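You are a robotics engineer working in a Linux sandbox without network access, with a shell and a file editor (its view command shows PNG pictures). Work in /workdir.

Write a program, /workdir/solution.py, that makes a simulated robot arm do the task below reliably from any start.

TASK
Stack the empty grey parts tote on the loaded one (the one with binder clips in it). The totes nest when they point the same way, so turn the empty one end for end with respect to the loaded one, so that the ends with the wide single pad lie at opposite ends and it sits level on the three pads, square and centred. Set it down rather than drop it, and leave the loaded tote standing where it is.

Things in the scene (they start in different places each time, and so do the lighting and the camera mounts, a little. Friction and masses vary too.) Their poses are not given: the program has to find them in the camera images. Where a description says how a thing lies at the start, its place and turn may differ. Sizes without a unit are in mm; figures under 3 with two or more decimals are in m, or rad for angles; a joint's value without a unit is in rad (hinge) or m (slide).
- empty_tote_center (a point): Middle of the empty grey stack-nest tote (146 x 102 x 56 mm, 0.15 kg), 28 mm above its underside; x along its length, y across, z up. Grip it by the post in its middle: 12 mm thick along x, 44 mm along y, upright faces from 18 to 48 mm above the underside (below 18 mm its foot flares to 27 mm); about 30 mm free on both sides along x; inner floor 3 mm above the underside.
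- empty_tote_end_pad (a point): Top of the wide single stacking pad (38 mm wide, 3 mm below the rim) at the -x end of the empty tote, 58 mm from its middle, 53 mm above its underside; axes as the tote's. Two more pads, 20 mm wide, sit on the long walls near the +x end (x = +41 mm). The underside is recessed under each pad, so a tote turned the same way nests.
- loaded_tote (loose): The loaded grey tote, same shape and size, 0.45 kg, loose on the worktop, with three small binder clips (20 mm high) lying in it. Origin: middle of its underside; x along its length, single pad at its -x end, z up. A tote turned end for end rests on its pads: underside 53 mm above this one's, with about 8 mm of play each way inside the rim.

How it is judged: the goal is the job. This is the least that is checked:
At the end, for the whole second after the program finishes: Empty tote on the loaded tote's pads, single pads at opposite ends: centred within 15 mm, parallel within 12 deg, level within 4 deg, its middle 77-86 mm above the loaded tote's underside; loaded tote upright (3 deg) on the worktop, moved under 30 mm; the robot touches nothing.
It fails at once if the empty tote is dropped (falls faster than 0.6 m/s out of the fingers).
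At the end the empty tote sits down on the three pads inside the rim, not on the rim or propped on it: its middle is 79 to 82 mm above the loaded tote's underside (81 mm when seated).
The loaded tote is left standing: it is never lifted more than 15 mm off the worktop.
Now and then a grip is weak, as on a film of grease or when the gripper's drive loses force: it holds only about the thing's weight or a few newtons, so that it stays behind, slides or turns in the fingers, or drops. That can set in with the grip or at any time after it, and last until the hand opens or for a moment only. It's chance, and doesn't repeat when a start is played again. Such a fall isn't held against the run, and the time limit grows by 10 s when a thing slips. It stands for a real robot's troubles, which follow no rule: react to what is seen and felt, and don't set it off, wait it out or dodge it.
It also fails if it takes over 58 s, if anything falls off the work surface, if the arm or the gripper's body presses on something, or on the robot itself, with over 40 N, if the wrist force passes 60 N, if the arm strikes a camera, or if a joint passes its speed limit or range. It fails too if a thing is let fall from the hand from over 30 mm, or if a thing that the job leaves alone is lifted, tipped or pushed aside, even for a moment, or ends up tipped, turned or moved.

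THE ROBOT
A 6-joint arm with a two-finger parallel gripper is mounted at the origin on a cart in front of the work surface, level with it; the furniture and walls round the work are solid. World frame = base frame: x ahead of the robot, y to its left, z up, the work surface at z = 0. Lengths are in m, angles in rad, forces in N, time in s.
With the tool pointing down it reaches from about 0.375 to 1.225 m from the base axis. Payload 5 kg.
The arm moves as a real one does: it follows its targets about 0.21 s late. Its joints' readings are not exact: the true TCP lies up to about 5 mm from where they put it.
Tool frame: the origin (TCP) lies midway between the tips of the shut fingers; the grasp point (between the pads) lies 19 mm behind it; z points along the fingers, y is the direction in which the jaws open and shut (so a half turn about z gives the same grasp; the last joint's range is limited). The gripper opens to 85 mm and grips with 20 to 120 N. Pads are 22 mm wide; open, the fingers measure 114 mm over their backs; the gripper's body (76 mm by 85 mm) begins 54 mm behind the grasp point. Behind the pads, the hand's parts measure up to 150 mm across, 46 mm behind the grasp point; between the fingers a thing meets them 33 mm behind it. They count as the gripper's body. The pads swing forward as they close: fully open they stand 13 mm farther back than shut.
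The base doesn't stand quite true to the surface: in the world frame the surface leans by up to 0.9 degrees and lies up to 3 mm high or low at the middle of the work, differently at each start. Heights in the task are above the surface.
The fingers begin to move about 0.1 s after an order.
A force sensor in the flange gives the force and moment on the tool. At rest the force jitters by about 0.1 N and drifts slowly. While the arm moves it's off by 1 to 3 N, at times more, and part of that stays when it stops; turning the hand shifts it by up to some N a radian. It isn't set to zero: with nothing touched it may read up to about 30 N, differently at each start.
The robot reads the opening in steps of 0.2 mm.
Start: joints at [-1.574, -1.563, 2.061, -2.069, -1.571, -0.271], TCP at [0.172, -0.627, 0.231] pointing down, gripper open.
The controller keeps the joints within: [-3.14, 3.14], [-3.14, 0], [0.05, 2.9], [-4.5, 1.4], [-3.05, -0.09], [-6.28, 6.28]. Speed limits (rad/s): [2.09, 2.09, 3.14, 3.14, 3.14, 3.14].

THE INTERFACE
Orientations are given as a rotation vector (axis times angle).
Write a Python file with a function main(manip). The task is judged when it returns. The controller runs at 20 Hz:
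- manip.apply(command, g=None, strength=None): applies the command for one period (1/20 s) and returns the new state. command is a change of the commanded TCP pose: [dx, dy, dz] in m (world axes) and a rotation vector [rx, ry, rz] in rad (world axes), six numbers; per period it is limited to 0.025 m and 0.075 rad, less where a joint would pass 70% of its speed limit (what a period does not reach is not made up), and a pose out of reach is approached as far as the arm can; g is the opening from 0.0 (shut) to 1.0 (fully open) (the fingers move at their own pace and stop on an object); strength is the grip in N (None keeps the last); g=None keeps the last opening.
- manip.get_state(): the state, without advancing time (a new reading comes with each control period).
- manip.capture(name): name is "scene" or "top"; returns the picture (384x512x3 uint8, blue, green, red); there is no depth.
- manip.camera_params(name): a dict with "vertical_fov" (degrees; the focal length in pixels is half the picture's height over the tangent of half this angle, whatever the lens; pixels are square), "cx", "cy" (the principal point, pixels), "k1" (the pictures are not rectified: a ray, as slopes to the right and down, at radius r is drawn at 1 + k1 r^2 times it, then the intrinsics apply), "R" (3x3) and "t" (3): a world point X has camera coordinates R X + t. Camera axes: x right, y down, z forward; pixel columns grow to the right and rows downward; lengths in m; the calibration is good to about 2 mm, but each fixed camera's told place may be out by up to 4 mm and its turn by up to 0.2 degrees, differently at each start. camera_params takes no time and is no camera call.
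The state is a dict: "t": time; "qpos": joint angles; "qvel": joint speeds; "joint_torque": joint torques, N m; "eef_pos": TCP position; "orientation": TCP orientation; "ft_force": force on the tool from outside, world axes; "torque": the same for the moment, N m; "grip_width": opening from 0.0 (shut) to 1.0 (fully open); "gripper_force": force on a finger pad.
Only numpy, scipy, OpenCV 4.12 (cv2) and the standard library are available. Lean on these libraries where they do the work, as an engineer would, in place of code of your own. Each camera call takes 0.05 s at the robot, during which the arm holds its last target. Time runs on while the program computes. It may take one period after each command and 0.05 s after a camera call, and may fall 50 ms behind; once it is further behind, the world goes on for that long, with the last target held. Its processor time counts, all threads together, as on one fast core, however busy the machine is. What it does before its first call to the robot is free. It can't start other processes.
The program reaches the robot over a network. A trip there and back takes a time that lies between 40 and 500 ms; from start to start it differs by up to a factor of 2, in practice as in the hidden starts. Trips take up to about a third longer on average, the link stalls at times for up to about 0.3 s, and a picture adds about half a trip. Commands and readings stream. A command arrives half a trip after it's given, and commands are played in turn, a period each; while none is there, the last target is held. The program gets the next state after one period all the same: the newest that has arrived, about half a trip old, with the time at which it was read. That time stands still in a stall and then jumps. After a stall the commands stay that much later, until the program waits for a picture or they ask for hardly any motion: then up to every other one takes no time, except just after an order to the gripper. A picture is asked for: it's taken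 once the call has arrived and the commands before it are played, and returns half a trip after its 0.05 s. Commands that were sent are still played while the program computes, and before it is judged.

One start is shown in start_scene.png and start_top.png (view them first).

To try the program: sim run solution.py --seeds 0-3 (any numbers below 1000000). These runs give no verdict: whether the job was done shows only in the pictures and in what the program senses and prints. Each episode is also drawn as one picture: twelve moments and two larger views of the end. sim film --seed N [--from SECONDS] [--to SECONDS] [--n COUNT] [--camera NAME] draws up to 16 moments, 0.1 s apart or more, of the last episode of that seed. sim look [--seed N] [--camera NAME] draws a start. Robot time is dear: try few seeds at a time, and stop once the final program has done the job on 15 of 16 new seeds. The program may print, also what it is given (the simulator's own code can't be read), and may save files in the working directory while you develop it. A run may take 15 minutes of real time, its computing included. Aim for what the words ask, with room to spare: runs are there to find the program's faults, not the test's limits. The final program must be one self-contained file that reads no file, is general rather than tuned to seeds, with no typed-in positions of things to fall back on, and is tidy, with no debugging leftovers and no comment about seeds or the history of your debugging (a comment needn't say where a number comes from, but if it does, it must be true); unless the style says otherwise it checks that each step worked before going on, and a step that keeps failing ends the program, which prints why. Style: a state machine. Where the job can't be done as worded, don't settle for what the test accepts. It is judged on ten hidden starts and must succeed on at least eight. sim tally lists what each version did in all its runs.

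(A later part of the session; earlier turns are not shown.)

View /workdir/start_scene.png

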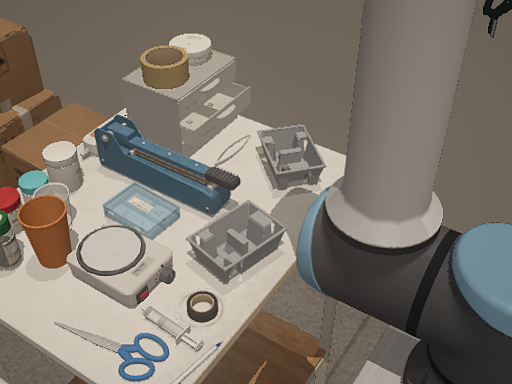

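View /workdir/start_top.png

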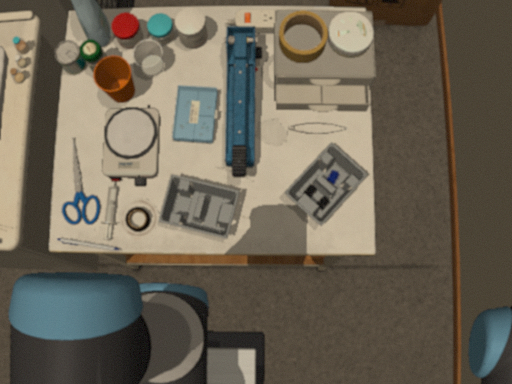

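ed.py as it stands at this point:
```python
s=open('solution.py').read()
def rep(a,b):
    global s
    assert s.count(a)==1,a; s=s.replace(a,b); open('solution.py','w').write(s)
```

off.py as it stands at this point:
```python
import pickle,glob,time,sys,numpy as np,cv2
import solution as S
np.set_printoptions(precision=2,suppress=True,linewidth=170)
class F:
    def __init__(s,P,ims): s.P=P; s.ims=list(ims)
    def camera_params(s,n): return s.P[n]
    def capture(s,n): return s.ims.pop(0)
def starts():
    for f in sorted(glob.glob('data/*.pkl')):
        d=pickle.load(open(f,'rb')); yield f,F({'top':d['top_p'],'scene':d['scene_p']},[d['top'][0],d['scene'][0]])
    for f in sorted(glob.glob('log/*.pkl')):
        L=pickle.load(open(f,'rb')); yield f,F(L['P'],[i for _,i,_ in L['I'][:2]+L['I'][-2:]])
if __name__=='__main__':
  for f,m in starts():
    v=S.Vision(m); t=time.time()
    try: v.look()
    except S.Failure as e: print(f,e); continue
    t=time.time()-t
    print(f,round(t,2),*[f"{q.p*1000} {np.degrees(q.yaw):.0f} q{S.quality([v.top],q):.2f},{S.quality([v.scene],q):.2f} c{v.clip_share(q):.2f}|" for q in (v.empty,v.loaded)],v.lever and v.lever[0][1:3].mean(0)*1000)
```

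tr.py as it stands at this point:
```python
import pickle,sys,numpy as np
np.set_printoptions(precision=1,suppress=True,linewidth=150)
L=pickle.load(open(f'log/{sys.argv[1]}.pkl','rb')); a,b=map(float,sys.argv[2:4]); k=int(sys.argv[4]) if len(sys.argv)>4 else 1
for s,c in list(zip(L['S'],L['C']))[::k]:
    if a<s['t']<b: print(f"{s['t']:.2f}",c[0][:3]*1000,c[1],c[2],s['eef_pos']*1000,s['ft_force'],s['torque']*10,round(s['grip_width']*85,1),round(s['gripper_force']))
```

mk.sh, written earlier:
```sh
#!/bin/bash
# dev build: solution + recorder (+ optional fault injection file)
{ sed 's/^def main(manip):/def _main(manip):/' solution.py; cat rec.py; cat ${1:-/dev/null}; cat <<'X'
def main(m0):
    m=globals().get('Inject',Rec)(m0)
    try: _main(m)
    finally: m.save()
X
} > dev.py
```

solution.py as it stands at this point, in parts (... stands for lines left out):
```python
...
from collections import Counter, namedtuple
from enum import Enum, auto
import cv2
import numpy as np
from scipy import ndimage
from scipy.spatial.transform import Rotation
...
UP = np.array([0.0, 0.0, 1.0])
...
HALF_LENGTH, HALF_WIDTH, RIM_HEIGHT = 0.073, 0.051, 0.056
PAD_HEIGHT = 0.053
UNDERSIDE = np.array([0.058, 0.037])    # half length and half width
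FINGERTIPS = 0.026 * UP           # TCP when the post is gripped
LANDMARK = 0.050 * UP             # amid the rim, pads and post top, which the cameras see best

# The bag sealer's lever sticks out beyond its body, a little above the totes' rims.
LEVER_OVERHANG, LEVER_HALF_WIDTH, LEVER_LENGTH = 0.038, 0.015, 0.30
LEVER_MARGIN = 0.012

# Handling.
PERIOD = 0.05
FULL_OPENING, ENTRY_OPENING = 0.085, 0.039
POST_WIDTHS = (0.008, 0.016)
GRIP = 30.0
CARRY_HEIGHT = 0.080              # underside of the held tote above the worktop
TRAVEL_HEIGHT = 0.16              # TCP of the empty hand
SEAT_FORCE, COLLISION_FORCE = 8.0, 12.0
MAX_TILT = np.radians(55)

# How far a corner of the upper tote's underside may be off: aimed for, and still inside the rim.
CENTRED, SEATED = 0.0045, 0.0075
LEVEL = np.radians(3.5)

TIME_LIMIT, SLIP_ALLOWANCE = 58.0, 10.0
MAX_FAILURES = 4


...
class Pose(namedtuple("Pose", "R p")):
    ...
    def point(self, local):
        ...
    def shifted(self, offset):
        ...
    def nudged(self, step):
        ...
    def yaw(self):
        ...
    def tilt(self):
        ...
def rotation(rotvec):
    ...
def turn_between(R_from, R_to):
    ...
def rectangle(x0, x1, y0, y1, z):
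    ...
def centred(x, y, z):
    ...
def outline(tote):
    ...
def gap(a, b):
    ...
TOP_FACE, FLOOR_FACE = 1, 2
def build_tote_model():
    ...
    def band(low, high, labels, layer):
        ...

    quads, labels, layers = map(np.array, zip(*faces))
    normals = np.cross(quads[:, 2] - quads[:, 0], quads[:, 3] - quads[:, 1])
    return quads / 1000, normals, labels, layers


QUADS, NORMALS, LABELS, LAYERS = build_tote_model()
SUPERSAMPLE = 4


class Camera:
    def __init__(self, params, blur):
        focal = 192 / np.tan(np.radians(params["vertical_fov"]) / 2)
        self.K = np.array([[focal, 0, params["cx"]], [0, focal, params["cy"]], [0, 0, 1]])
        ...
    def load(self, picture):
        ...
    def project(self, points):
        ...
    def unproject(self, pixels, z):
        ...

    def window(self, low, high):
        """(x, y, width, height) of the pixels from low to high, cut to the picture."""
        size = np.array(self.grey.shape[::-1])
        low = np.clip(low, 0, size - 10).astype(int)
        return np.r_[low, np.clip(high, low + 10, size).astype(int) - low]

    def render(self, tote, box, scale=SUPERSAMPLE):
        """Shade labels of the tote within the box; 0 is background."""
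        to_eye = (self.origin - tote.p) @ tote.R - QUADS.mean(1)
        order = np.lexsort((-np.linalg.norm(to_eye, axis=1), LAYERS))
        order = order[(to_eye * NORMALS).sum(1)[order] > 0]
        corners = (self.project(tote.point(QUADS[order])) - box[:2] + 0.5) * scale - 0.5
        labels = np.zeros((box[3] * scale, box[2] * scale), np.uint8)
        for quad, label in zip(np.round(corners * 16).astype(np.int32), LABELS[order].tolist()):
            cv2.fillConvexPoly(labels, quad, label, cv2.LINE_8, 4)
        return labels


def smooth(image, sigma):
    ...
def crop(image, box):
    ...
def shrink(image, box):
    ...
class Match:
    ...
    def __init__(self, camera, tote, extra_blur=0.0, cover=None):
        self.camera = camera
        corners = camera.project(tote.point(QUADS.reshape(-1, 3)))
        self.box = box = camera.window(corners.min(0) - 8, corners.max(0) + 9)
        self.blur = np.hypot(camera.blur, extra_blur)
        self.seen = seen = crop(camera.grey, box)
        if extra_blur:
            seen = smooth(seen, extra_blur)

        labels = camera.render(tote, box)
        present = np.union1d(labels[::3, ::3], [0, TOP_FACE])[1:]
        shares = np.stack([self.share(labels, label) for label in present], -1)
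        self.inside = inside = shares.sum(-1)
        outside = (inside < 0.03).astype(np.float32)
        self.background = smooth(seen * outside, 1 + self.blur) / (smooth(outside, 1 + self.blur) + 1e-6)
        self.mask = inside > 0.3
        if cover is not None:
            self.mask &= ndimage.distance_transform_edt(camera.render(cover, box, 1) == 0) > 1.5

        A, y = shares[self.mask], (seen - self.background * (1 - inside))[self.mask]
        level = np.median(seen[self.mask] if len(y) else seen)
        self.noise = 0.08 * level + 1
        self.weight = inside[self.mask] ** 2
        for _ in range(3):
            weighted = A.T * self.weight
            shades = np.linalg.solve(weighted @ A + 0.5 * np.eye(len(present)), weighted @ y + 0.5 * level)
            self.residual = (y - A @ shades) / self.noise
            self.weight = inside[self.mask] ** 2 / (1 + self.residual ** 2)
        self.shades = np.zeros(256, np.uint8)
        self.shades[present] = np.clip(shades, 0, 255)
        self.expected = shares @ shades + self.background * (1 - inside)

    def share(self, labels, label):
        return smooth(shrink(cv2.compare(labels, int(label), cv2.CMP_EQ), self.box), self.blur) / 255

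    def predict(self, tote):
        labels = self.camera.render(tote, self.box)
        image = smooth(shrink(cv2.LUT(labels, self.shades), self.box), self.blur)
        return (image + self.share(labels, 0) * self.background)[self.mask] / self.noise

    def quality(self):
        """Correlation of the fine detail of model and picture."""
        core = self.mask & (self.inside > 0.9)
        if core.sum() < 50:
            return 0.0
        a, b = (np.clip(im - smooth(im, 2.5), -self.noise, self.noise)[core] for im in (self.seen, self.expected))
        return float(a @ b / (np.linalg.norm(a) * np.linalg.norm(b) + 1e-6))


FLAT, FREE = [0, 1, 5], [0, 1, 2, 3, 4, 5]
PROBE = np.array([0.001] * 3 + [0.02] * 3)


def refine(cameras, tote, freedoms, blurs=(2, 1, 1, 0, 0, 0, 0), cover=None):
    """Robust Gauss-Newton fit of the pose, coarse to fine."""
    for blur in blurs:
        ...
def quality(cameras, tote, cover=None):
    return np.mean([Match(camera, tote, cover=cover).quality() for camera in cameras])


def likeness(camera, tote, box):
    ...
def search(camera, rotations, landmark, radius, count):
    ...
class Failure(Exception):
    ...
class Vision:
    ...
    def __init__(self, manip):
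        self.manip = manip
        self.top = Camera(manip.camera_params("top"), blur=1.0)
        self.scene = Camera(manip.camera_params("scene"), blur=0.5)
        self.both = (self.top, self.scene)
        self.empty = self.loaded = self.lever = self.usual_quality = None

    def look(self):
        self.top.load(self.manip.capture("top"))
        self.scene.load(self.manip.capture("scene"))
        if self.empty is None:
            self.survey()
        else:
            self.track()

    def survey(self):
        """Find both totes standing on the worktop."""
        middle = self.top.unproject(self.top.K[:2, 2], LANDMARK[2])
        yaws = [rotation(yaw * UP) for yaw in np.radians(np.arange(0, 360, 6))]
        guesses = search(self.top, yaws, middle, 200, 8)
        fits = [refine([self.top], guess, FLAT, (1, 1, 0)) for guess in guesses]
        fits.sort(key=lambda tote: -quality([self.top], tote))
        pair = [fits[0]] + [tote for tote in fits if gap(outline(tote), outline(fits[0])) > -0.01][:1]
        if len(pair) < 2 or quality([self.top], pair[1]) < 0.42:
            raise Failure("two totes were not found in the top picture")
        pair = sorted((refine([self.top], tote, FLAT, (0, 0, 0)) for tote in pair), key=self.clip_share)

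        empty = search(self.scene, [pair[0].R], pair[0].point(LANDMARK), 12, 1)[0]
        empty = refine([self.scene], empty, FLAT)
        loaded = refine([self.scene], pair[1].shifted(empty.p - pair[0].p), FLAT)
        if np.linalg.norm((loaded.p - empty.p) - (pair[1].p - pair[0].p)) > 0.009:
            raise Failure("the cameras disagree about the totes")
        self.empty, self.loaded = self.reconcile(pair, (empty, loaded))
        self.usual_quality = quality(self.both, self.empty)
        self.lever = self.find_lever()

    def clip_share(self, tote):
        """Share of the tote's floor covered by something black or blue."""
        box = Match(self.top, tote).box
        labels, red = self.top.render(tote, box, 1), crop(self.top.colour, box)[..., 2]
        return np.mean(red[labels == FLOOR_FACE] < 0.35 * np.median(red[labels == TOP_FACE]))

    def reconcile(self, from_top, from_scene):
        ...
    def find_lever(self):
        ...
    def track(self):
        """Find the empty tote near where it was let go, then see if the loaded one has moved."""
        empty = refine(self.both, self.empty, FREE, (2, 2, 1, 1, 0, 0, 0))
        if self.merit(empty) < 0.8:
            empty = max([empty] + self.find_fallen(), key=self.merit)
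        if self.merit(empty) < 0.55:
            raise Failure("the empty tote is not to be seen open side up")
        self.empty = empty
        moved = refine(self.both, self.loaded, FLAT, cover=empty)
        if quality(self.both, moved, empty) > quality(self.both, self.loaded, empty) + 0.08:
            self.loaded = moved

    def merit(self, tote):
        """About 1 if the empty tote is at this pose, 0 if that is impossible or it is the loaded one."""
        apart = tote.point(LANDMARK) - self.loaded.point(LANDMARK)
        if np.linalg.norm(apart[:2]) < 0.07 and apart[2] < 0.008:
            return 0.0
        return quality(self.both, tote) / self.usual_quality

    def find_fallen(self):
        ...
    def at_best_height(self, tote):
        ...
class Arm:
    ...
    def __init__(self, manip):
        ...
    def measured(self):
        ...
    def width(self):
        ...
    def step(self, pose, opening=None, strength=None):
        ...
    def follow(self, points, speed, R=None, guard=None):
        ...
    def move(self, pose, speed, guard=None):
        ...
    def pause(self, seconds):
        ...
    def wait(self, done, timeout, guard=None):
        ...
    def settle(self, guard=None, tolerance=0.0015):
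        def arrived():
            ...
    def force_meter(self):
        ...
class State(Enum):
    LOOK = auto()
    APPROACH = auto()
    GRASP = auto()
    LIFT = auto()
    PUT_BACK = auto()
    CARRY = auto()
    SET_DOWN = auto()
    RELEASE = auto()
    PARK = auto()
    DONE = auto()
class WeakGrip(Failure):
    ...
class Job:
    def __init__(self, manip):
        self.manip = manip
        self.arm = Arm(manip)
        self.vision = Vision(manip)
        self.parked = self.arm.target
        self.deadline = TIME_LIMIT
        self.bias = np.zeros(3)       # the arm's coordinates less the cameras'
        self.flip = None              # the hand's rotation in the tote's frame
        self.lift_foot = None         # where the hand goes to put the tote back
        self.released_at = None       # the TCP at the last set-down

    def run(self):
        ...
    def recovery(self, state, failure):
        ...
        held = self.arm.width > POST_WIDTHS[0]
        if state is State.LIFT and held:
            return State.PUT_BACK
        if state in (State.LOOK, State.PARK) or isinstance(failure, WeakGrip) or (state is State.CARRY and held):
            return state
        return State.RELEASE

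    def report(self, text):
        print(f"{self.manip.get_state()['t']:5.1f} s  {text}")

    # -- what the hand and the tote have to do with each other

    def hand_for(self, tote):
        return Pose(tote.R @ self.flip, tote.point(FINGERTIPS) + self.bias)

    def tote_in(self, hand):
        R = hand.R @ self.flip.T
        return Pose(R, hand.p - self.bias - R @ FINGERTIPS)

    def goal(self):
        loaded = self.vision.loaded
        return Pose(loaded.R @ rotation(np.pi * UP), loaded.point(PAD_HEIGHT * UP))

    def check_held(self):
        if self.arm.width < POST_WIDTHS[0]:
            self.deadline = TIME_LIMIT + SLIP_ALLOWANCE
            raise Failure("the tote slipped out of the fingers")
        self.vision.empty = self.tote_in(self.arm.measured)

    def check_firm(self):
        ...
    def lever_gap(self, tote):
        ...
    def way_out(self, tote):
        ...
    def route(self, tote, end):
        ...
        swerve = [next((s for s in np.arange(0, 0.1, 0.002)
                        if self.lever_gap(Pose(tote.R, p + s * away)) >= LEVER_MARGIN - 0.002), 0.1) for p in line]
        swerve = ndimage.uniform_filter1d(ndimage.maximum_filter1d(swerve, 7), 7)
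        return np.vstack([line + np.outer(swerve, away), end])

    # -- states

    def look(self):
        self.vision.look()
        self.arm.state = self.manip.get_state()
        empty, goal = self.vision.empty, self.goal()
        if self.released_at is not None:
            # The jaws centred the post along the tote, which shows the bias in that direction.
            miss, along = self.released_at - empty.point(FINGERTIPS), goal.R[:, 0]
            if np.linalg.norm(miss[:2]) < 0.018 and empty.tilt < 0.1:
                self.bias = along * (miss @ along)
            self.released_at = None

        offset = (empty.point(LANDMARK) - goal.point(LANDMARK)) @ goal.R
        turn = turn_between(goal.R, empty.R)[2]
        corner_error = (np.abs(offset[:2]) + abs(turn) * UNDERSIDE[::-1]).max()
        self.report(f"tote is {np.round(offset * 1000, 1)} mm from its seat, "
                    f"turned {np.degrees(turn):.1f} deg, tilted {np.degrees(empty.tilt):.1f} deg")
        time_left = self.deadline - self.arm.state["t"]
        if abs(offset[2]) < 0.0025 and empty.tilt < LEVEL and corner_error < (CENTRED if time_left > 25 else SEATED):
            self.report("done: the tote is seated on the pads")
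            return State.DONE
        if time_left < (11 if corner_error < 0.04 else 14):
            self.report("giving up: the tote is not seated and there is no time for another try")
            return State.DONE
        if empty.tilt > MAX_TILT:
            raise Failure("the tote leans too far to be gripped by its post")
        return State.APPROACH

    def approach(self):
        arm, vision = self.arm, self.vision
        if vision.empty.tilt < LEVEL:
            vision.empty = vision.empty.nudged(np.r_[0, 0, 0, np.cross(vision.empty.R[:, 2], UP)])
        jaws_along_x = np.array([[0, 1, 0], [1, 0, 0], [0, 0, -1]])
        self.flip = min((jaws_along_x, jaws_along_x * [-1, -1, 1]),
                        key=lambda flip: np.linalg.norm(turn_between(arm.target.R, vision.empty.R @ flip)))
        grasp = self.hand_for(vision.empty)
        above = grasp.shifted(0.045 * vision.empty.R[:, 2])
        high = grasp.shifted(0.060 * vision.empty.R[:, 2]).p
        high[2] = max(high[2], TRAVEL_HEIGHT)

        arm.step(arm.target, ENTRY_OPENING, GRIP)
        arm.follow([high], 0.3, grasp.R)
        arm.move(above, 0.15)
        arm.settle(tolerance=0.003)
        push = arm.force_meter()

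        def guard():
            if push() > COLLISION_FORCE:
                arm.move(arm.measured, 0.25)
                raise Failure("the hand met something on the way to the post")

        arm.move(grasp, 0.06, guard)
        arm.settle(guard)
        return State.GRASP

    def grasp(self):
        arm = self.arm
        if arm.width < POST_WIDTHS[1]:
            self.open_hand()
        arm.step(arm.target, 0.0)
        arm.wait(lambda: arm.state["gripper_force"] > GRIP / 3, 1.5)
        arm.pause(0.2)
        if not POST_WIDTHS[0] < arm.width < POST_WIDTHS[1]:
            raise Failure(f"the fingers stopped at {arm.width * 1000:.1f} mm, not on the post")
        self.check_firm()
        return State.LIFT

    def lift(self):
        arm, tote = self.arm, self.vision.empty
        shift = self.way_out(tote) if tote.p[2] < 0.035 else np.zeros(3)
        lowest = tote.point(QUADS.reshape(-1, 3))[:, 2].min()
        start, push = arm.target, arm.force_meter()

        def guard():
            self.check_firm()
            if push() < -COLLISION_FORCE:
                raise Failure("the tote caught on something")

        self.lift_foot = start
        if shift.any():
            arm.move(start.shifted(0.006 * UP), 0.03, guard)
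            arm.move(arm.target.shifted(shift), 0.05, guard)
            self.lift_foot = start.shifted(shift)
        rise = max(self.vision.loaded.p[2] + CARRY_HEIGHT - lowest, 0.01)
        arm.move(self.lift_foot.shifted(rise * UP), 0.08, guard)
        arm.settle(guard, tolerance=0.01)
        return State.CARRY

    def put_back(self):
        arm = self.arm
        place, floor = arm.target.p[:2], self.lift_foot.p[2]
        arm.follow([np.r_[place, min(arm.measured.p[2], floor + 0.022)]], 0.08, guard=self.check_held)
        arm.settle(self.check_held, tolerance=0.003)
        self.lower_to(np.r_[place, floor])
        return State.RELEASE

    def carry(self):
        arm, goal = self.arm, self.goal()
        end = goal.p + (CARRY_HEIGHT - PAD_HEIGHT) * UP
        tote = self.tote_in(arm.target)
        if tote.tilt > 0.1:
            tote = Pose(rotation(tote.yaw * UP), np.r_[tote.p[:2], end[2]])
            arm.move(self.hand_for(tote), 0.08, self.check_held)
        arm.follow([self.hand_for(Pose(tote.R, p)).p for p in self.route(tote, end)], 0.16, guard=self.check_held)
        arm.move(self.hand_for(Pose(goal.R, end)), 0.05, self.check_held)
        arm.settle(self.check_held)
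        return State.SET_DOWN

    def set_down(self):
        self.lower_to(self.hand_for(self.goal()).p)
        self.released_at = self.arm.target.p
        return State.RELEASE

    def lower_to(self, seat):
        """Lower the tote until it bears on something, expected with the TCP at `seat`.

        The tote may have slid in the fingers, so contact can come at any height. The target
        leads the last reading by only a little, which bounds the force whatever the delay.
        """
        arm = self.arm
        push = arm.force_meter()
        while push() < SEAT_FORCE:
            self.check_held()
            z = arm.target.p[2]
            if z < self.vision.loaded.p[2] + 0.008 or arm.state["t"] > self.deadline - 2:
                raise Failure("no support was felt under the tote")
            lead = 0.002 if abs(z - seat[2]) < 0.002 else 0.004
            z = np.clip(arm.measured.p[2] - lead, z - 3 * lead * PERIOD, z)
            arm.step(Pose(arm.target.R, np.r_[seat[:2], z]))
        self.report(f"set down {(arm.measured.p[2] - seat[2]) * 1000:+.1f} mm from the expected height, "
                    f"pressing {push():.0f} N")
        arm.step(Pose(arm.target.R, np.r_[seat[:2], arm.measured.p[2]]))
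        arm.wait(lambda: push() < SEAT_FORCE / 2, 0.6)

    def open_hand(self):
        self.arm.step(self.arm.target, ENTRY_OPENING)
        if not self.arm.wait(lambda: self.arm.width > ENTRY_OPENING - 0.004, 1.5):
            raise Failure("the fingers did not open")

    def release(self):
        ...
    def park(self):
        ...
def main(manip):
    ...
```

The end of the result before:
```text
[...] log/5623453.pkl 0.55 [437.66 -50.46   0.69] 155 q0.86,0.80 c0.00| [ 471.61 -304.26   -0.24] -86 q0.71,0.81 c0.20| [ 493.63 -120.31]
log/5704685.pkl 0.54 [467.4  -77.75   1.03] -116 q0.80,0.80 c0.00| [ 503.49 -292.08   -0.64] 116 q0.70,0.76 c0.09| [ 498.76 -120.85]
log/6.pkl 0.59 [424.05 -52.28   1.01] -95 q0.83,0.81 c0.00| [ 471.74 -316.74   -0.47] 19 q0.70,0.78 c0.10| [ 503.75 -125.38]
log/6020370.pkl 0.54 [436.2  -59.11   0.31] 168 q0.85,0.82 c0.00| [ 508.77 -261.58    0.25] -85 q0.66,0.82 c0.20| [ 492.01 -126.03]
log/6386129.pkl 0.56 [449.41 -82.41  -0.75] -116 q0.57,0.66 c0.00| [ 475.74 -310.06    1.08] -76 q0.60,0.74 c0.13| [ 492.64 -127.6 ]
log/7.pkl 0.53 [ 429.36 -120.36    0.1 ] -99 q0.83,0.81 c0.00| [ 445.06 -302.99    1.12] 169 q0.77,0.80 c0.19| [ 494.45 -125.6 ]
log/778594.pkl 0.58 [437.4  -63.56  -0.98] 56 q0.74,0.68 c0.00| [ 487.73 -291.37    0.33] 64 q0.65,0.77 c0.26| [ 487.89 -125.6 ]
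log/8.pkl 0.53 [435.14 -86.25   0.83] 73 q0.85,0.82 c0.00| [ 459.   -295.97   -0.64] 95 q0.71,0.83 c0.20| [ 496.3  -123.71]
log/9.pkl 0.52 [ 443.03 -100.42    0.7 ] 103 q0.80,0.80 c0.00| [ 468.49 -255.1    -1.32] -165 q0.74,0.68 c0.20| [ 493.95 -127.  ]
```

```bash
cd /workdir; python3 - <<'E'
from ed import rep
import ed
rep("# Handling.\n","""# Arm coordinates less camera coordinates, as measured on average on this rig.
HAND_EYE_OFFSET = np.array([-0.001, 0.0035, 0.0])

# Handling.
""")
rep("self.bias = np.zeros(3)       # the arm's coordinates less the cameras'","self.bias = HAND_EYE_OFFSET   # refined after each placement")
rep("self.bias = along * (miss @ along)","self.bias = self.bias + along * ((miss - self.bias) @ along)")
rep("self.lift_foot = None         # where the hand goes to put the tote back","self.gripped_at = None        # the hand's pose at the last grasp")
rep('''        corners = camera.project(tote.point(QUADS.reshape(-1, 3)))
        self.box = box = camera.window(corners.min(0) - 8, corners.max(0) + 9)
''','''        self.box = box = camera.frame(tote)
''')
rep('''    def render(self''','''    def frame(self, tote):
        corners = self.project(tote.point(CORNERS))
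        return self.window(corners.min(0) - 8, corners.max(0) + 9)

    def render(self''')
rep("SUPERSAMPLE = 4","CORNERS = QUADS.reshape(-1, 3)\nSUPERSAMPLE = 4")
rep("tote.point(QUADS.reshape(-1, 3))[:, 2]","tote.point(CORNERS)[:, 2]")
rep('''        box = Match(self.top, tote).box
        labels, red = self.top.render(tote, box, 1), crop(self.top.colour, box)[..., 2]
        return np.mean(red[labels == FLOOR_FACE] < 0.35 * np.median(red[labels == TOP_FACE]))
''','''        box = self.top.frame(tote)
        labels, red = self.top.render(tote, box, 1), crop(self.top.colour, box)[..., 2]
        floor, tops = red[labels == FLOOR_FACE], red[labels == TOP_FACE]
        return np.mean(floor < 0.35 * np.median(tops)) if floor.size and tops.size else 0.0
''')
rep('''        loaded = refine([self.scene], pair[1].shifted(empty.p - pair[0].p), FLAT)
        if np.linalg.norm((loaded.p - empty.p) - (pair[1].p - pair[0].p)) > 0.009:
            raise Failure("the cameras disagree about the totes")
''','''        if quality([self.scene], empty) < 0.35:
            raise Failure("the empty tote was not found in the scene picture")
        expected = pair[1].shifted(empty.p - pair[0].p)
        loaded = refine([self.scene], expected, FLAT)
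        if np.linalg.norm(loaded.p - expected.p) > 0.009 or quality([self.scene], loaded) < 0.35:
            loaded = expected         # hidden behind the arm's shoulder
''')
rep("        self.lever = self.find_lever()\n","        self.loaded_clip_share = self.clip_share(self.loaded)\n        self.lever = self.find_lever()\n")
rep("self.empty = self.loaded = self.lever = self.usual_quality = None","self.empty = self.loaded = self.lever = None\n        self.usual_quality = self.loaded_clip_share = None")
rep('''apart[2] < 0.008:
            return 0.0
''','''apart[2] < 0.008:
            return 0.0
        if self.clip_share(tote) > self.loaded_clip_share / 2:
            return 0.0
''')
rep("self.merit(empty) < 0.55","self.merit(empty) < 0.65")
rep('''        if abs(offset[2]) < 0.0025 and empty.tilt < LEVEL and corner_error < (CENTRED if time_left > 25 else SEATED):
''','''        well_centred = corner_error < CENTRED and abs(offset[2]) < 0.0025
        seated = corner_error < SEATED and abs(offset[2]) < 0.0013
        if empty.tilt < LEVEL and (well_centred or (seated and time_left < 25)):
''')
rep("CENTRED, SEATED = 0.0045, 0.0075","CENTRED, SEATED = 0.0045, 0.0072")
rep('''        time_left = self.deadline - self.arm.state["t"]
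''','')
rep("(seated and time_left < 25)","(seated and self.time_left < 25)")
rep("        if time_left < (11 if corner_error < 0.04 else 14):","        if self.time_left < 12:")
rep('''arm.state["t"] > self.deadline - 2:''','''self.time_left < 2:''')
rep('''    def report(self''','''    @property
    def time_left(self):
        return self.deadline - self.arm.state["t"]

    def report(self''')
rep('''        arm = self.arm
        unwind =''','''        arm = self.arm
        if self.time_left < 6:
            self.report("stopping: no time is left to check the result")
            return State.DONE
        unwind =''')
rep('''        self.check_firm()
        return State.LIFT''','''        self.check_firm()
        self.gripped_at = arm.target
        return State.LIFT''')
rep('''        start, push = arm.target, arm.force_meter()
''','''        push = arm.force_meter()
''')
rep('''        self.lift_foot = start
        if shift.any():
            arm.move(start.shifted(0.006 * UP), 0.03, guard)''','''        if shift.any():
            arm.move(arm.target.shifted(0.006 * UP), 0.03, guard)''')
rep('''            self.lift_foot = start.shifted(shift)
''','')
rep("arm.move(self.lift_foot.shifted(rise * UP), 0.08, guard)","arm.move(self.gripped_at.shifted(shift + rise * UP), 0.08, guard)")
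a=ed.s.index("    def put_back("); b=ed.s.index("    def carry(")
rep(ed.s[a:b],'''    def put_back(self):
        """Lower the tote again; take a fresh grip at once if it is back where it was picked up."""
        arm, origin = self.arm, self.gripped_at
        seat = np.r_[arm.target.p[:2], origin.p[2]]
        longest_slide = 0.022
        arm.follow([np.r_[seat[:2], min(arm.target.p[2], seat[2] + longest_slide)]], 0.08, guard=self.check_held)
        arm.settle(self.check_held, tolerance=0.003)
        self.lower_to(seat, seat[2] - 0.001)
        if np.linalg.norm(seat - origin.p) > 0.003:
            return State.RELEASE
        self.open_hand()
        arm.move(origin, 0.05)
        arm.settle()
        return State.GRASP

''')
rep("        self.lower_to(self.hand_for(self.goal()).p)\n",'''        if not self.lower_to(self.hand_for(self.goal()).p, self.vision.loaded.p[2] + 0.015):
            raise Failure("no support was felt under the tote")
''')
a=ed.s.index("    def lower_to("); b=ed.s.index("    def open_hand(")
rep(ed.s[a:b],'''    def lower_to(self, seat, lowest):
        """Lower the tote, expecting support with the TCP at `seat`; tell if it was felt above `lowest`.

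        The tote may have slid in the fingers, so contact can come at any height. The target
        leads the last reading by only a little, which bounds the force whatever the delay.
        Weak fingers slide down the post instead of pressing, until its foot spreads them.
        """
        arm = self.arm
        push, spread = arm.force_meter(), arm.width + 0.0015
        while push() < SEAT_FORCE and arm.width < spread:
            self.check_held()
            z = arm.target.p[2]
            if z < lowest or self.time_left < 2:
                return False
            lead = 0.002 if abs(z - seat[2]) < 0.002 else 0.004
            z = np.clip(arm.measured.p[2] - lead, z - 3 * lead * PERIOD, z)
            arm.step(Pose(arm.target.R, np.r_[seat[:2], z]))
        self.report(f"support felt {(arm.measured.p[2] - seat[2]) * 1000:+.1f} mm from the expected height")
        arm.step(Pose(arm.target.R, np.r_[seat[:2], arm.measured.p[2]]))
        arm.wait(lambda: push() < SEAT_FORCE / 2, 0.6)
        return True

''')
E
OMP_NUM_THREADS=1 python3 rp.py 3766283 778594 3672232 5623453 6020370 6386129 12 5 | cut -c1-150; python3 -m pyflakes solution.py 2>/dev/null; awk 'length>120' solution.py
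```

```text
3766283 0 0.74 [437.4  -63.56  -0.98] 56 t0.0 q0.74,0.68| [ 487.73 -291.37    0.33] 64 t0.0 q0.65,0.77|
FAIL the empty tote is not to be seen open side up
3766283 1 2.07 [ 472.74 -255.01   80.75] 56 t0.0 q-0.07,-0.05| [ 487.73 -291.37    0.33] 64 t0.0 q0.82,0.53|
FAIL the empty tote is not to be seen open side up
3766283 2 1.99 [ 488.55 -293.79   20.36] 56 t0.0 q0.09,0.09| [ 487.73 -291.37    0.33] 64 t0.0 q0.28,0.21|
FAIL the empty tote is not to be seen open side up
3766283 3 2.03 [ 485.7  -299.19   23.88] -126 t14.6 q0.14,0.09| [ 487.73 -291.37    0.33] 64 t0.0 q0.00,0.11|
778594 0 0.73 [437.4  -63.56  -0.98] 56 t0.0 q0.74,0.68| [ 487.73 -291.37    0.33] 64 t0.0 q0.65,0.77|
778594 1 2.49 [ 402.66 -214.1    -0.48] 62 t0.3 q0.73,0.51| [ 489.5  -292.31    0.33] 57 t0.0 q0.65,0.80|
3672232 0 0.73 [443.45 -56.02   1.51] 62 t0.0 q0.83,0.78| [ 497.16 -302.44   -2.06] -14 t0.0 q0.73,0.77|
FAIL the empty tote is not to be seen open side up
3672232 1 2.12 [ 478.96 -251.05   78.43] 62 t0.0 q0.04,0.00| [ 497.16 -302.44   -2.06] -14 t0.0 q0.82,0.55|
FAIL the empty tote is not to be seen open side up
3672232 2 2.14 [ 478.96 -251.05   78.43] 62 t0.0 q0.04,0.00| [ 497.16 -302.44   -2.06] -14 t0.0 q0.82,0.55|
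FAIL the empty tote is not to be seen open side up
3672232 3 2.28 [ 478.96 -251.05   78.43] 62 t0.0 q0.04,0.00| [ 497.16 -302.44   -2.06] -14 t0.0 q0.82,0.55|
5623453 0 0.62 [437.66 -50.46   0.69] 155 t0.0 q0.86,0.80| [ 471.61 -304.26   -0.24] -86 t0.0 q0.71,0.81|
5623453 1 2.36 [ 465.49 -259.01   55.29] 156 t9.0 q0.83,0.81| [ 471.61 -304.26   -0.24] -86 t0.0 q0.83,0.51|
5623453 2 0.31 [ 469.83 -259.9    54.93] 156 t8.8 q0.82,0.81| [ 471.61 -304.26   -0.24] -86 t0.0 q0.83,0.52|
5623453 3 0.27 [ 472.44 -304.77   52.5 ] 93 t0.6 q0.79,0.86| [ 471.61 -304.26   -0.24] -86 t0.0 q0.62,0.62|
6020370 0 0.65 [436.2  -59.11   0.31] 168 t0.0 q0.85,0.82| [ 508.77 -261.58    0.25] -85 t0.0 q0.66,0.82|
6020370 1 0.33 [429.94 -59.07   0.3 ] 168 t0.7 q0.86,0.83| [ 508.77 -261.58    0.25] -85 t0.0 q0.66,0.82|
6020370 2 2.51 [ 477.06 -223.8    55.7 ] 157 t1.2 q0.83,0.83| [ 508.77 -261.58    0.25] -85 t0.0 q0.84,0.44|
6020370 3 0.29 [ 510.89 -262.14   53.1 ] 95 t1.0 q0.81,0.86| [ 508.77 -261.58    0.25] -85 t0.0 q0.50,0.75|
6386129 0 0.62 [449.41 -82.41  -0.75] -116 t0.0 q0.57,0.66| [ 475.74 -310.06    1.08] -76 t0.0 q0.60,0.74|
6386129 1 0.32 [436.24 -82.14  -0.3 ] -116 t0.9 q0.57,0.65| [ 475.74 -310.06    1.08] -76 t0.0 q0.60,0.74|
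6386129 2 0.29 [ 481.49 -318.62   56.55] 104 t2.5 q0.65,0.78| [ 475.74 -310.06    1.08] -76 t0.0 q0.64,0.42|
6386129 3 0.27 [ 484.13 -308.08   51.23] 105 t9.4 q0.65,0.41| [ 475.74 -310.06    1.08] -76 t0.0 q0.00,0.50|
12 0 0.55 [453.04 -69.43   0.99] 80 t0.0 q0.84,0.81| [ 460.93 -283.41   -0.67] 3 t0.0 q0.70,0.77|
12 1 2.1 [ 453.5  -259.07   54.38] 77 t3.1 q0.83,0.84| [ 460.93 -283.41   -0.67] 3 t0.0 q0.80,0.68|
12 2 0.25 [ 463.12 -289.7    51.87] -177 t0.7 q0.82,0.84| [ 460.93 -283.41   -0.67] 3 t0.0 q0.74,0.52|
12 3 0.25 [ 460.79 -283.03   51.89] -177 t0.6 q0.82,0.83| [ 460.93 -283.41   -0.67] 3 t0.0 q0.00,0.52|
5 0 0.55 [462.28 -22.04   0.13] 127 t0.0 q0.62,0.66| [ 458.89 -244.32   -2.08] 7 t0.0 q0.59,0.64|
5 1 0.29 [463.65 -24.72  -0.03] 126 t2.0 q0.66,0.63| [ 458.89 -244.32   -2.08] 7 t0.0 q0.60,0.64|
5 2 0.3 [466.39 -26.38   0.34] 126 t2.1 q0.65,0.63| [ 458.89 -244.32   -2.08] 7 t0.0 q0.59,0.64|
5 3 0.31 [ 462.04 -249.69   50.71] -173 t0.6 q0.65,0.64| [ 458.89 -244.32   -2.08] 7 t0.0 q0.47,0.64|
```

```bash
cd /workdir; python3 - <<'E'
from ed import rep
import ed
a=ed.s.index("    def quality(self):"); b=ed.s.index("FLAT, FREE =")
rep(ed.s[a:b],'''    def details(self):
        """The fine detail of the picture and of the model, inside the tote's outline."""
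        core = self.mask & (self.inside > 0.9)
        return [np.clip((image - smooth(image, 2.5))[core] / self.noise, -1, 1) for image in (self.seen, self.expected)]


''')
rep('''    return np.mean([Match(camera, tote, cover=cover).quality() for camera in cameras])
''','''    """Correlation of pictures and model."""
    seen, expected = np.hstack([Match(camera, tote, cover=cover).details() for camera in cameras])
    return seen @ expected / (np.linalg.norm(seen) * np.linalg.norm(expected) + 1e-6)
''')
rep('''        empty = refine(self.both, self.empty, FREE, (2, 2, 1, 1, 0, 0, 0))
        if self.merit(empty) < 0.8:''','''        fits = [refine(self.both, guess, FREE, (2, 2, 1, 1, 0, 0, 0)) for guess in (self.empty, self.seat)]
        empty = max(fits, key=self.merit)
        if self.merit(empty) < 0.88:''')
rep('''    def look(self):
        self.top.load''','''    @property
    def seat(self):
        """Where the empty tote belongs."""
        return Pose(self.loaded.R @ rotation(np.pi * UP), self.loaded.point(PAD_HEIGHT * UP))

    def look(self):
        self.top.load''')
rep('''    def goal(self):
        loaded = self.vision.loaded
        return Pose(loaded.R @ rotation(np.pi * UP), loaded.point(PAD_HEIGHT * UP))

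''','')
open('solution.py','w').write(ed.s.replace("self.goal()","self.vision.seat"))
E
cat > t7.py <<'E'
from off import *
for f in sorted(glob.glob('log/*.pkl')):
    if f in('log/0.pkl','log/1.pkl','log/3766283.pkl','log/3672232.pkl'): continue
    L=pickle.load(open(f,'rb')); I=L['I']; v=S.Vision(F(L['P'],[i for _,i,_ in I]))
    for j in range(len(I)//2):
        if j:
            t=I[2*j][2]['t']; tp=I[2*j-2][2]['t']; h=[s for s in L['S'] if tp<s['t']<t and 8<s['grip_width']*85<14 and s['gripper_force']>3]
            if h:
                Ra,Rb=S.rotation(h[0]['orientation']),S.rotation(h[-1]['orientation']); R=Rb@Ra.T@v.empty.R; v.empty=S.Pose(R,h[-1]['eef_pos']-R@S.FINGERTIPS)
        l0=v.loaded
        try: v.look()
        except S.Failure as e: print(f,j,e); break
        if j and v.empty.p[2]>.03:
            m=S.refine(v.both,l0,S.FLAT,cover=v.empty)
            print(f,j,'merit %.2f'%v.merit(v.empty),'off',(v.empty.point(S.LANDMARK)-v.seat.point(S.LANDMARK))@v.seat.R*1000,'tilt %.1f'%np.degrees(v.empty.tilt),'moved',(m.p-l0.p)[:2]*1000,'%.1f'%np.degrees(m.yaw-l0.yaw),'gain %.2f'%(S.quality(v.both,m,v.empty)-S.quality(v.both,l0,v.empty)))
E
OMP_NUM_THREADS=1 python3 t7.py
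```

```text
log/10.pkl 2 merit 1.09 off [2.62 2.88 0.28] tilt 0.6 moved [-0.17  0.26] 0.0 gain 0.01
log/11.pkl 1 merit 1.05 off [-17.96 -29.16   1.85] tilt 7.6 moved [-1.08  0.66] 0.6 gain 0.02
log/11.pkl 2 merit 1.04 off [ 3.36  4.37 -0.58] tilt 0.5 moved [-0.47  1.36] 0.6 gain -0.01
log/11.pkl 3 merit 1.05 off [-0.11  0.11 -0.37] tilt 0.5 moved [-0.86  1.82] 0.5 gain 0.03
log/12.pkl 1 merit 1.01 off [  5.77 -22.     1.96] tilt 3.1 moved [-0.21  0.04] -0.6 gain 0.01
log/12.pkl 2 merit 1.00 off [-0.59  5.1  -0.44] tilt 0.7 moved [ 1.75 -1.62] -0.1 gain 0.08
log/12.pkl 3 merit 1.00 off [ 1.41 -1.68 -0.44] tilt 0.6 moved [-0.66 -1.43] -0.5 gain -0.06
log/2.pkl 1 merit 1.03 off [-1.01  0.04 -0.73] tilt 1.0 moved [-0.36  0.38] 0.5 gain 0.00
log/3.pkl 1 merit 0.96 off [-0.73  4.33 -0.35] tilt 0.5 moved [-2.45 -0.46] -1.1 gain -0.03
log/3.pkl 2 merit 0.95 off [ 0.15 -0.05 -0.28] tilt 0.6 moved [-2.25  1.66] -1.0 gain -0.01
log/3247241.pkl 1 merit 1.00 off [35.96 38.46  2.76] tilt 0.2 moved [-0.12  0.01] 0.1 gain -0.00
log/3247241.pkl 2 merit 0.98 off [1.71 1.06 0.17] tilt 0.6 moved [-0.25 -0.24] -0.1 gain -0.01
log/3746862.pkl 1 merit 1.07 off [-35.14 -46.99   3.97] tilt 1.0 moved [-0.01 -0.2 ] 0.1 gain 0.00
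log/3746862.pkl 2 merit 1.08 off [-33.3  -44.23   3.95] tilt 1.2 moved [ 0.17 -0.24] 0.1 gain 0.00
log/3746862.pkl 3 merit 1.10 off [-0.37  8.05  1.42] tilt 4.0 moved [0.41 0.46] 0.2 gain -0.00
log/3746862.pkl 4 merit 1.13 off [0.57 1.   0.11] tilt 0.5 moved [0.32 0.53] 0.2 gain 0.00
log/3834299.pkl 2 merit 1.02 off [-4.63 -1.26  0.4 ] tilt 0.3 moved [-0.59  0.73] -0.2 gain 0.02
log/3834299.pkl 3 merit 1.03 off [ 0.15 -0.1   0.49] tilt 0.3 moved [-0.83  1.08] -0.5 gain 0.03
log/5.pkl 3 merit 1.02 off [-2.63  5.28 -0.4 ] tilt 0.5 moved [-0.11 -0.11] -0.2 gain 0.02
log/5623453.pkl 1 merit 0.99 off [37.74  3.58  1.87] tilt 9.0 moved [0.14 0.1 ] -0.5 gain 0.00
log/5623453.pkl 2 merit 0.99 off [36.72 -0.69  1.64] tilt 8.8 moved [0.3  0.18] -0.5 gain 0.01
log/5623453.pkl 3 merit 0.99 off [-0.84 -0.35 -0.26] tilt 0.6 moved [ 0.03 -0.17] -0.1 gain -0.01
log/5704685.pkl 2 merit 1.04 off [ 3.61 -2.11 -1.23] tilt 0.6 moved [-2.44  0.37] -0.4 gain 0.06
log/6.pkl 1 merit 1.00 off [-3.73  0.35  0.56] tilt 0.5 moved [-0.62  0.53] 0.3 gain 0.02
log/6020370.pkl 2 merit 1.00 off [39.51 27.98  2.58] tilt 1.0 moved [-0.32  0.05] 0.3 gain 0.00
log/6020370.pkl 3 merit 1.00 off [-1.02 -1.28 -0.15] tilt 1.0 moved [-0.13 -0.07] -0.1 gain -0.00
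log/6386129.pkl 2 merit 1.15 off [-8.17 -1.97  2.39] tilt 2.5 moved [3.55 1.76] 2.6 gain 0.03
log/6386129.pkl 3 merit 1.16 off [0.63 0.41 0.91] tilt 1.6 moved [ 2.88 -7.01] 1.1 gain -0.28
log/7.pkl 1 merit 1.02 off [ 1.54 -6.19  0.14] tilt 0.7 moved [-0.86 -0.27] -0.2 gain -0.01
log/7.pkl 2 merit 1.02 off [-0.51 -0.46  0.2 ] tilt 0.6 moved [ 0.1  -0.06] 0.2 gain 0.01
log/8.pkl 1 merit 1.00 off [ 3.97  6.88 -0.09] tilt 1.4 moved [0.29 0.36] -0.0 gain -0.00
log/8.pkl 2 merit 1.01 off [-0.1   0.88 -1.  ] tilt 0.7 moved [0.21 0.47] -0.0 gain 0.01
log/9.pkl 1 merit 1.05 off [ 0.03 -2.6  -0.66] tilt 0.9 moved [0.49 1.23] -0.2 gain 0.02
```

```bash
cd /workdir; sed -i 's/self.loaded, empty) + 0.08:/self.loaded, empty) + 0.12:/' solution.py; OMP_NUM_THREADS=1 python3 rp.py 778594 | cut -c1-150; sim run solution.py --seeds 100-107
```

```text
778594 0 0.66 [437.4  -63.56  -0.98] 56 t0.0 q0.74,0.68| [ 487.73 -291.37    0.33] 64 t0.0 q0.65,0.77|
778594 1 2.54 [ 402.66 -214.1    -0.48] 62 t0.3 q0.73,0.51| [ 489.5  -292.31    0.33] 57 t0.0 q0.65,0.80|
seed 100: ran (21.43 s, 0.79 s of it while the program computed)
  peaks (forces smoothed over 0.04 s; joint_speed as a share of its limit): {'wrist_N': 25.55, 'joint_speed': 0.47}
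  printed:
      1.1 s  tote is [-45.6 223.3 -53.6] mm from its seat, turned 78.8 deg, tilted 0.0 deg
     15.3 s  support felt -0.2 mm from the expected height
     20.0 s  tote is [ 0.9 -2.1  0.3] mm from its seat, turned -0.3 deg, tilted 0.5 deg
     20.0 s  done: the tote is seated on the pads
seed 101: ran (38.12 s, 1.18 s of it while the program computed)
  peaks (forces smoothed over 0.04 s; joint_speed as a share of its limit): {'wrist_N': 27.72, 'joint_speed': 0.63}
  printed:
      1.2 s  tote is [-179.6  141.   -55. ] mm from its seat, turned 123.3 deg, tilted 0.0 deg
     16.4 s  support felt +0.9 mm from the expected height
     21.3 s  tote is [ 0.   5.9 -0. ] mm from its seat, turned -0.0 deg, tilted 0.8 deg
     31.7 s  support felt -0.1 mm from the expected height
     36.7 s  tote is [-0.3  0.  -0. ] mm from its seat, turned -0.0 deg, tilted 0.8 deg
     36.7 s  done: the tote is seated on the pads
seed 102: ran (35.51 s, 1.23 s of it while the program computed)
  peaks (forces smoothed over 0.04 s; joint_speed as a share of its limit): {'wrist_N': 45.73, 'joint_speed': 0.62}
  printed:
      1.0 s  tote is [-178.9   -1.6  -50.6] mm from its seat, turned -178.9 deg, tilted 0.0 deg
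     15.9 s  support felt +1.1 mm from the expected height
     20.4 s  tote is [-0.8  5.4 -1.6] mm from its seat, turned -0.4 deg, tilted 1.6 deg
     29.6 s  support felt -1.7 mm from the expected height
     34.1 s  tote is [ 0.3  0.2 -1.6] mm from its seat, turned -0.2 deg, tilted 1.7 deg
     34.1 s  done: the tote is seated on the pads
seed 103: ran (36.27 s, 1.22 s of it while the program computed)
  peaks (forces smoothed over 0.04 s; joint_speed as a share of its limit): {'wrist_N': 32.12, 'joint_speed': 0.41}
  printed:
      1.1 s  tote is [-237.5  -22.6  -53.3] mm from its seat, turned -16.1 deg, tilted 0.0 deg
      6.2 s  LIFT failed: the grip fell to 13 N
     16.4 s  support felt +0.1 mm from the expected height
     21.1 s  tote is [-4.8  0.1 -0.7] mm from its seat, turned -0.2 deg, tilted 0.6 deg
     30.4 s  support felt -0.7 mm from the expected height
     34.9 s  tote is [ 0.   0.1 -0.7] mm from its seat, turned -0.1 deg, tilted 0.6 deg
     34.9 s  done: the tote is seated on the pads
seed 104: ran (23.42 s, 0.95 s of it while the program computed)
  peaks (forces smoothed over 0.04 s; joint_speed as a share of its limit): {'wrist_N': 26.45, 'joint_speed': 0.64}
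  printed:
      1.1 s  tote is [ -34.2 -154.2  -51.9] mm from its seat, turned 87.3 deg, tilted 0.0 deg
      6.1 s  LIFT failed: the grip fell to 10 N
     17.2 s  support felt -0.3 mm from the expected height
     22.0 s  tote is [ 1.  -0.8 -0.5] mm from its seat, turned -0.1 deg, tilted 0.5 deg
     22.0 s  done: the tote is seated on the pads
seed 105: ran (38.55 s, 1.27 s of it while the program computed)
  peaks (forces smoothed over 0.04 s; joint_speed as a share of its limit): {'wrist_N': 28.45, 'joint_speed': 0.61}
  printed:
      1.3 s  tote is [223.  -32.2 -54.2] mm from its seat, turned 156.9 deg, tilted 0.0 deg
     17.2 s  support felt -0.1 mm from the expected height
     22.3 s  tote is [ 0.1 -6.5  1.9] mm from its seat, turned -0.5 deg, tilted 0.8 deg
     32.2 s  support felt +1.4 mm from the expected height
     37.1 s  tote is [ 0.3 -1.   0.9] mm from its seat, turned -0.3 deg, tilted 0.5 deg
     37.1 s  done: the tote is seated on the pads
seed 106: ran (23.49 s, 2.41 s of it while the program computed)
  peaks (forces smoothed over 0.04 s; joint_speed as a share of its limit): {'wrist_N': 23.0, 'joint_speed': 0.43}
  printed:
      1.2 s  tote is [  16.9 -161.5  -51.9] mm from its seat, turned -91.1 deg, tilted 0.0 deg
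     15.7 s  support felt +0.4 mm from the expected height
     22.1 s  tote is [-0.8  3.5 -1.6] mm from its seat, turned -0.0 deg, tilted 0.9 deg
     22.1 s  done: the tote is seated on the pads
seed 107: ran (20.53 s, 0.94 s of it while the program computed)
  peaks (forces smoothed over 0.04 s; joint_speed as a share of its limit): {'wrist_N': 22.08, 'joint_speed': 0.43}
  printed:
      1.0 s  tote is [-107.4 -193.6  -53.5] mm from its seat, turned -57.7 deg, tilted 0.0 deg
     14.6 s  support felt +0.5 mm from the expected height
     19.2 s  tote is [-1.8  3.8  0.1] mm from its seat, turned -0.4 deg, tilted 0.9 deg
     19.2 s  done: the tote is seated on the pads
seed 100 drawn, picture: /workdir/pics/film_40_100.png
seed 101 drawn, picture: /workdir/pics/film_40_101.png
seed 102 drawn, picture: /workdir/pics/film_40_102.png
seed 103 drawn, picture: /workdir/pics/film_40_103.png
seed 104 drawn, picture: /workdir/pics/film_40_104.png
seed 105 drawn, picture: /workdir/pics/film_40_105.png
seed 106 drawn, picture: /workdir/pics/film_40_106.png
seed 107 drawn, picture: /workdir/pics/film_40_107.png
8 run
```

View /workdir/pics/film_40_102.png

```bash
cd /workdir; ./mk.sh; sim run dev.py --seeds 102 | tee o.txt; k=$(grep -o 'log/[0-9]*' o.txt | cut -d/ -f2); python3 - <<E
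import pickle,numpy as np
L=pickle.load(open('log/$k.pkl','rb')); F=np.array([s['ft_force'] for s in L['S']]); t=[s['t'] for s in L['S']]
i=np.argmax(F[:,2]); print(t[i]); open('t.txt','w').write(f"{t[i]-1.2} {t[i]+.5}")
E
python3 tr.py $k $(cat t.txt)
```

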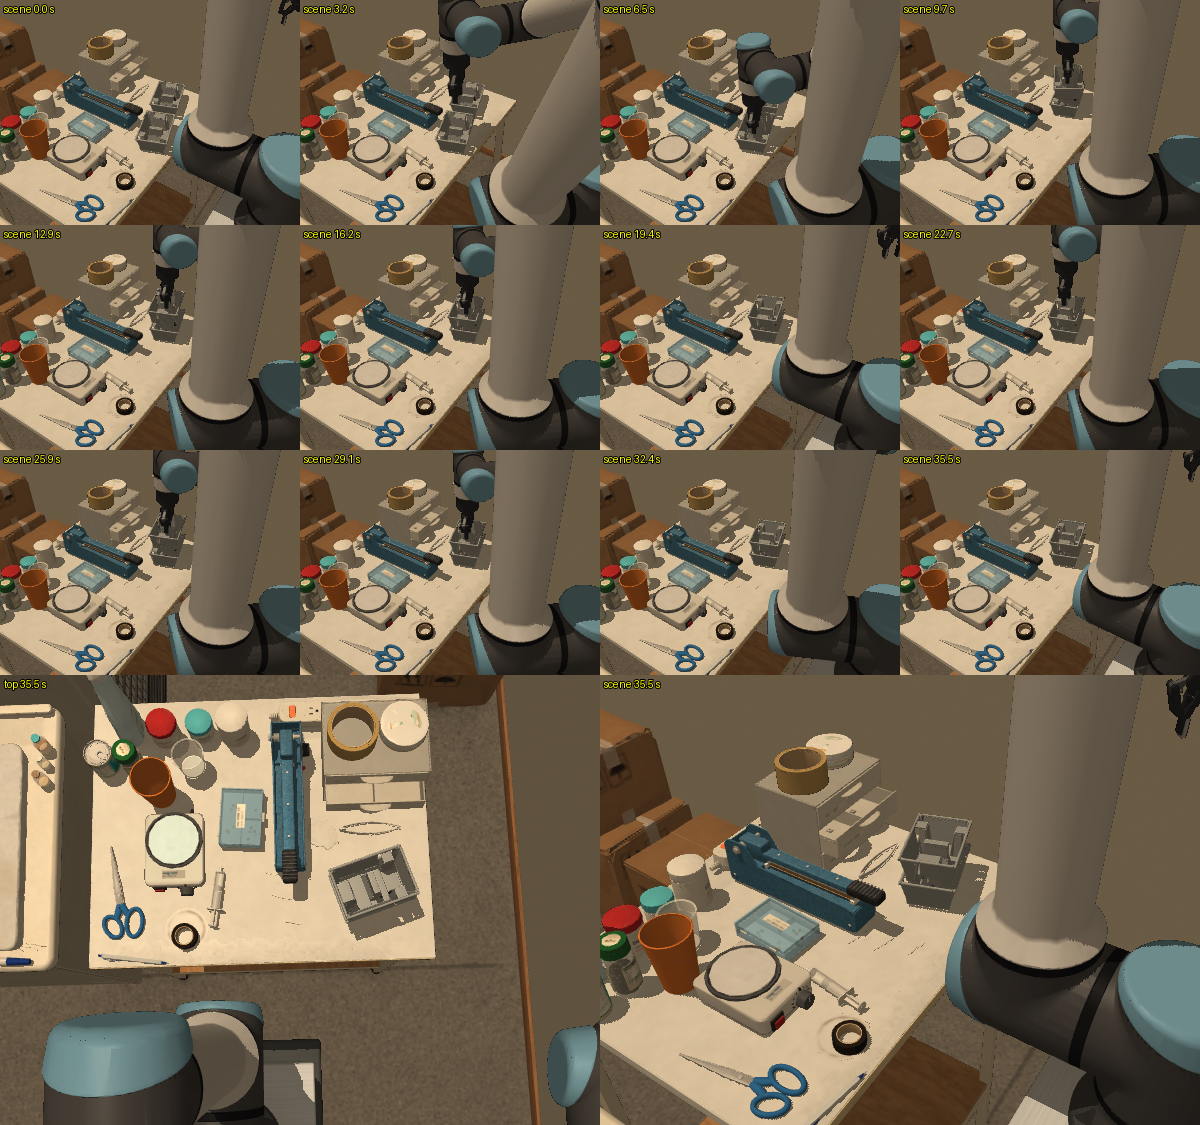

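```text
seed 102: ran (35.43 s, 1.52 s of it while the program computed)
  peaks (forces smoothed over 0.04 s; joint_speed as a share of its limit): {'wrist_N': 38.33, 'joint_speed': 0.62}
  printed:
    LOG log/4194835.pkl
      1.1 s  tote is [-178.9   -1.6  -50.6] mm from its seat, turned -178.9 deg, tilted 0.0 deg
     15.9 s  support felt +1.1 mm from the expected height
     20.5 s  tote is [-0.8  5.4 -1.6] mm from its seat, turned -0.4 deg, tilted 1.6 deg
     29.5 s  support felt -1.6 mm from the expected height
     34.1 s  tote is [ 0.3  0.3 -1.6] mm from its seat, turned -0.2 deg, tilted 1.7 deg
     34.1 s  done: the tote is seated on the pads
seed 102 drawn, picture: /workdir/pics/film_41_102.png
1 run
29.7167
28.57 [ 0.   0.  -0.3] None None [ 485.6 -278.7   80.3] [ 8.3 -7.4 -2.3] [-0.3 -0.2 -0.5] 11.3 32
28.62 [ 0.   0.  -0.3] None None [ 485.6 -278.7   79.9] [ 8.3 -7.9 -1.7] [-0.2 -0.3 -0.6] 11.3 32
28.66 [ 0.   0.  -0.3] None None [ 485.6 -278.7   79.7] [ 8.3 -7.8 -2.1] [-0.3 -0.2 -0.6] 11.3 32
28.72 [ 0.   0.  -0.3] None None [ 485.6 -278.7   79.5] [ 8.4 -7.8 -1.8] [-0.2 -0.2 -0.6] 11.3 32
28.77 [ 0.   0.  -0.3] None None [ 485.6 -278.7   79.3] [ 8.3 -8.1 -2. ] [-0.3 -0.3 -0.6] 11.3 32
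28.82 [ 0.   0.  -0.3] None None [ 485.6 -278.7   79.2] [ 8.1 -8.  -2.2] [-0.2 -0.3 -0.6] 11.3 32
28.87 [ 0.   0.  -0.3] None None [ 485.6 -278.7   79. ] [ 8.5 -7.8 -1.9] [-0.3 -0.2 -0.5] 11.3 32
28.91 [ 0.   0.  -0.2] None None [ 485.6 -278.7   78.8] [ 8.9 -7.9 -2.1] [-0.3 -0.3 -0.6] 11.3 32
28.96 [ 0.   0.  -0.2] None None [ 485.6 -278.7   78.6] [ 8.8 -8.2 -2.2] [-0.2 -0.2 -0.6] 11.3 32
29.02 [ 0.   0.  -0.2] None None [ 485.6 -278.7   78.3] [ 9.1 -7.8 -2.2] [-0.3 -0.2 -0.6] 11.3 32
29.07 [ 0.   0.  -0.3] None None [ 485.6 -278.7   78. ] [ 9.1 -7.9 -2.6] [-0.3 -0.2 -0.6] 11.3 32
29.12 [ 0.   0.  -0.3] None None [ 485.6 -278.7   77.7] [ 8.9 -7.7 -2.4] [-0.2 -0.2 -0.6] 11.3 32
29.17 [ 0.   0.  -0.3] None None [ 485.6 -278.7   77.5] [ 9.1 -8.1 -1.9] [-0.2 -0.1 -0.6] 11.3 32
29.22 [ 0.   0.  -0.3] None None [ 485.6 -278.7   77.2] [ 9.  -7.9 -2.3] [-0.2 -0.2 -0.6] 11.3 32
29.27 [ 0.   0.  -0.2] None None [ 485.6 -278.7   77. ] [ 9.3 -7.6 -2.5] [-0.3 -0.2 -0.5] 11.3 32
29.32 [ 0.   0.  -0.6] None None [ 485.6 -278.7   76.7] [ 9.1 -7.4 -2.3] [-0.3 -0.2 -0.6] 11.3 32
29.37 [ 0.   0.  -0.6] None None [ 485.6 -278.7   76.5] [ 8.9 -7.5 -2.9] [-0.3 -0.2 -0.6] 11.3 32
29.42 [ 0.   0.  -0.6] None None [ 485.6 -278.7   76.2] [ 8.7 -7.2 -1.8] [ 0.5 -0.  -0.6] 11.3 32
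29.47 [ 0.   0.  -0.6] None None [ 485.7 -278.7   76. ] [ 8.7 -7.  -1. ] [ 1.6  0.8 -0.6] 11.3 32
29.52 [ 0.   0.  -0.6] None None [ 485.8 -278.9   75.8] [ 7.8 -5.9  5.9] [ 5.5  4.3 -0.5] 11.3 33
29.57 [0.  0.  3.6] None None [ 485.9 -279.    75.7] [ 5.9 -4.4 13.5] [10.6  9.8 -0.5] 11.3 34
29.62 [0. 0. 0.] None None [ 486.1 -279.3   75.6] [ 5.2 -3.6 21. ] [13.6 12.  -0.6] 11.3 35
29.67 [0. 0. 0.] None None [ 486.4 -279.5   75.5] [ 3.9 -1.7 28.9] [18.  15.9 -0.5] 11.3 37
29.72 [0. 0. 0.] None None [ 486.7 -279.8   75.4] [ 2.5 -0.5 38.4] [22.3 19.3 -0.5] 11.3 38
29.77 [0. 0. 0.] None None [ 486.9 -280.1   75.4] [ 3.7 -1.4 33.9] [20.3 16.6 -0.7] 11.3 38
29.82 [0. 0. 0.] None None [ 486.7 -279.9   75.5] [ 6.6 -3.4 21.2] [13.5  9.4 -0.8] 11.3 36
29.87 [0. 0. 0.] None None [ 486.5 -279.6   75.7] [ 8.5 -7.2 11.2] [ 2.3  2.8 -0.9] 11.3 34
29.92 [0. 0. 0.] None None [ 486.3 -279.5   75.8] [10.4 -8.2  4.4] [-1.3 -3.2 -0.8] 11.3 33
29.96 [0. 0. 0.] None None [ 486.2 -279.3   75.9] [10.1 -7.9  3. ] [-1.  -2.  -0.5] 11.3 33
30.02 [0. 0. 0.] None None [ 486.  -279.2   75.9] [10.1 -8.3  1.9] [-1.  -1.7 -0.7] 11.3 32
30.07 [0. 0. 0.] None None [ 486.  -279.1   75.9] [ 9.8 -7.9  1.3] [-0.8 -1.5 -0.7] 11.3 32
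30.12 [0. 0. 0.] None None [ 485.9 -279.    75.9] [ 9.7 -7.6  1. ] [-0.7 -1.4 -0.7] 11.3 32
30.17 [0. 0. 0.] 0.4588235294117647 None [ 485.9 -279.    75.9] [ 9.6 -7.7  0.5] [-0.6 -1.2 -0.7] 11.3 32
```

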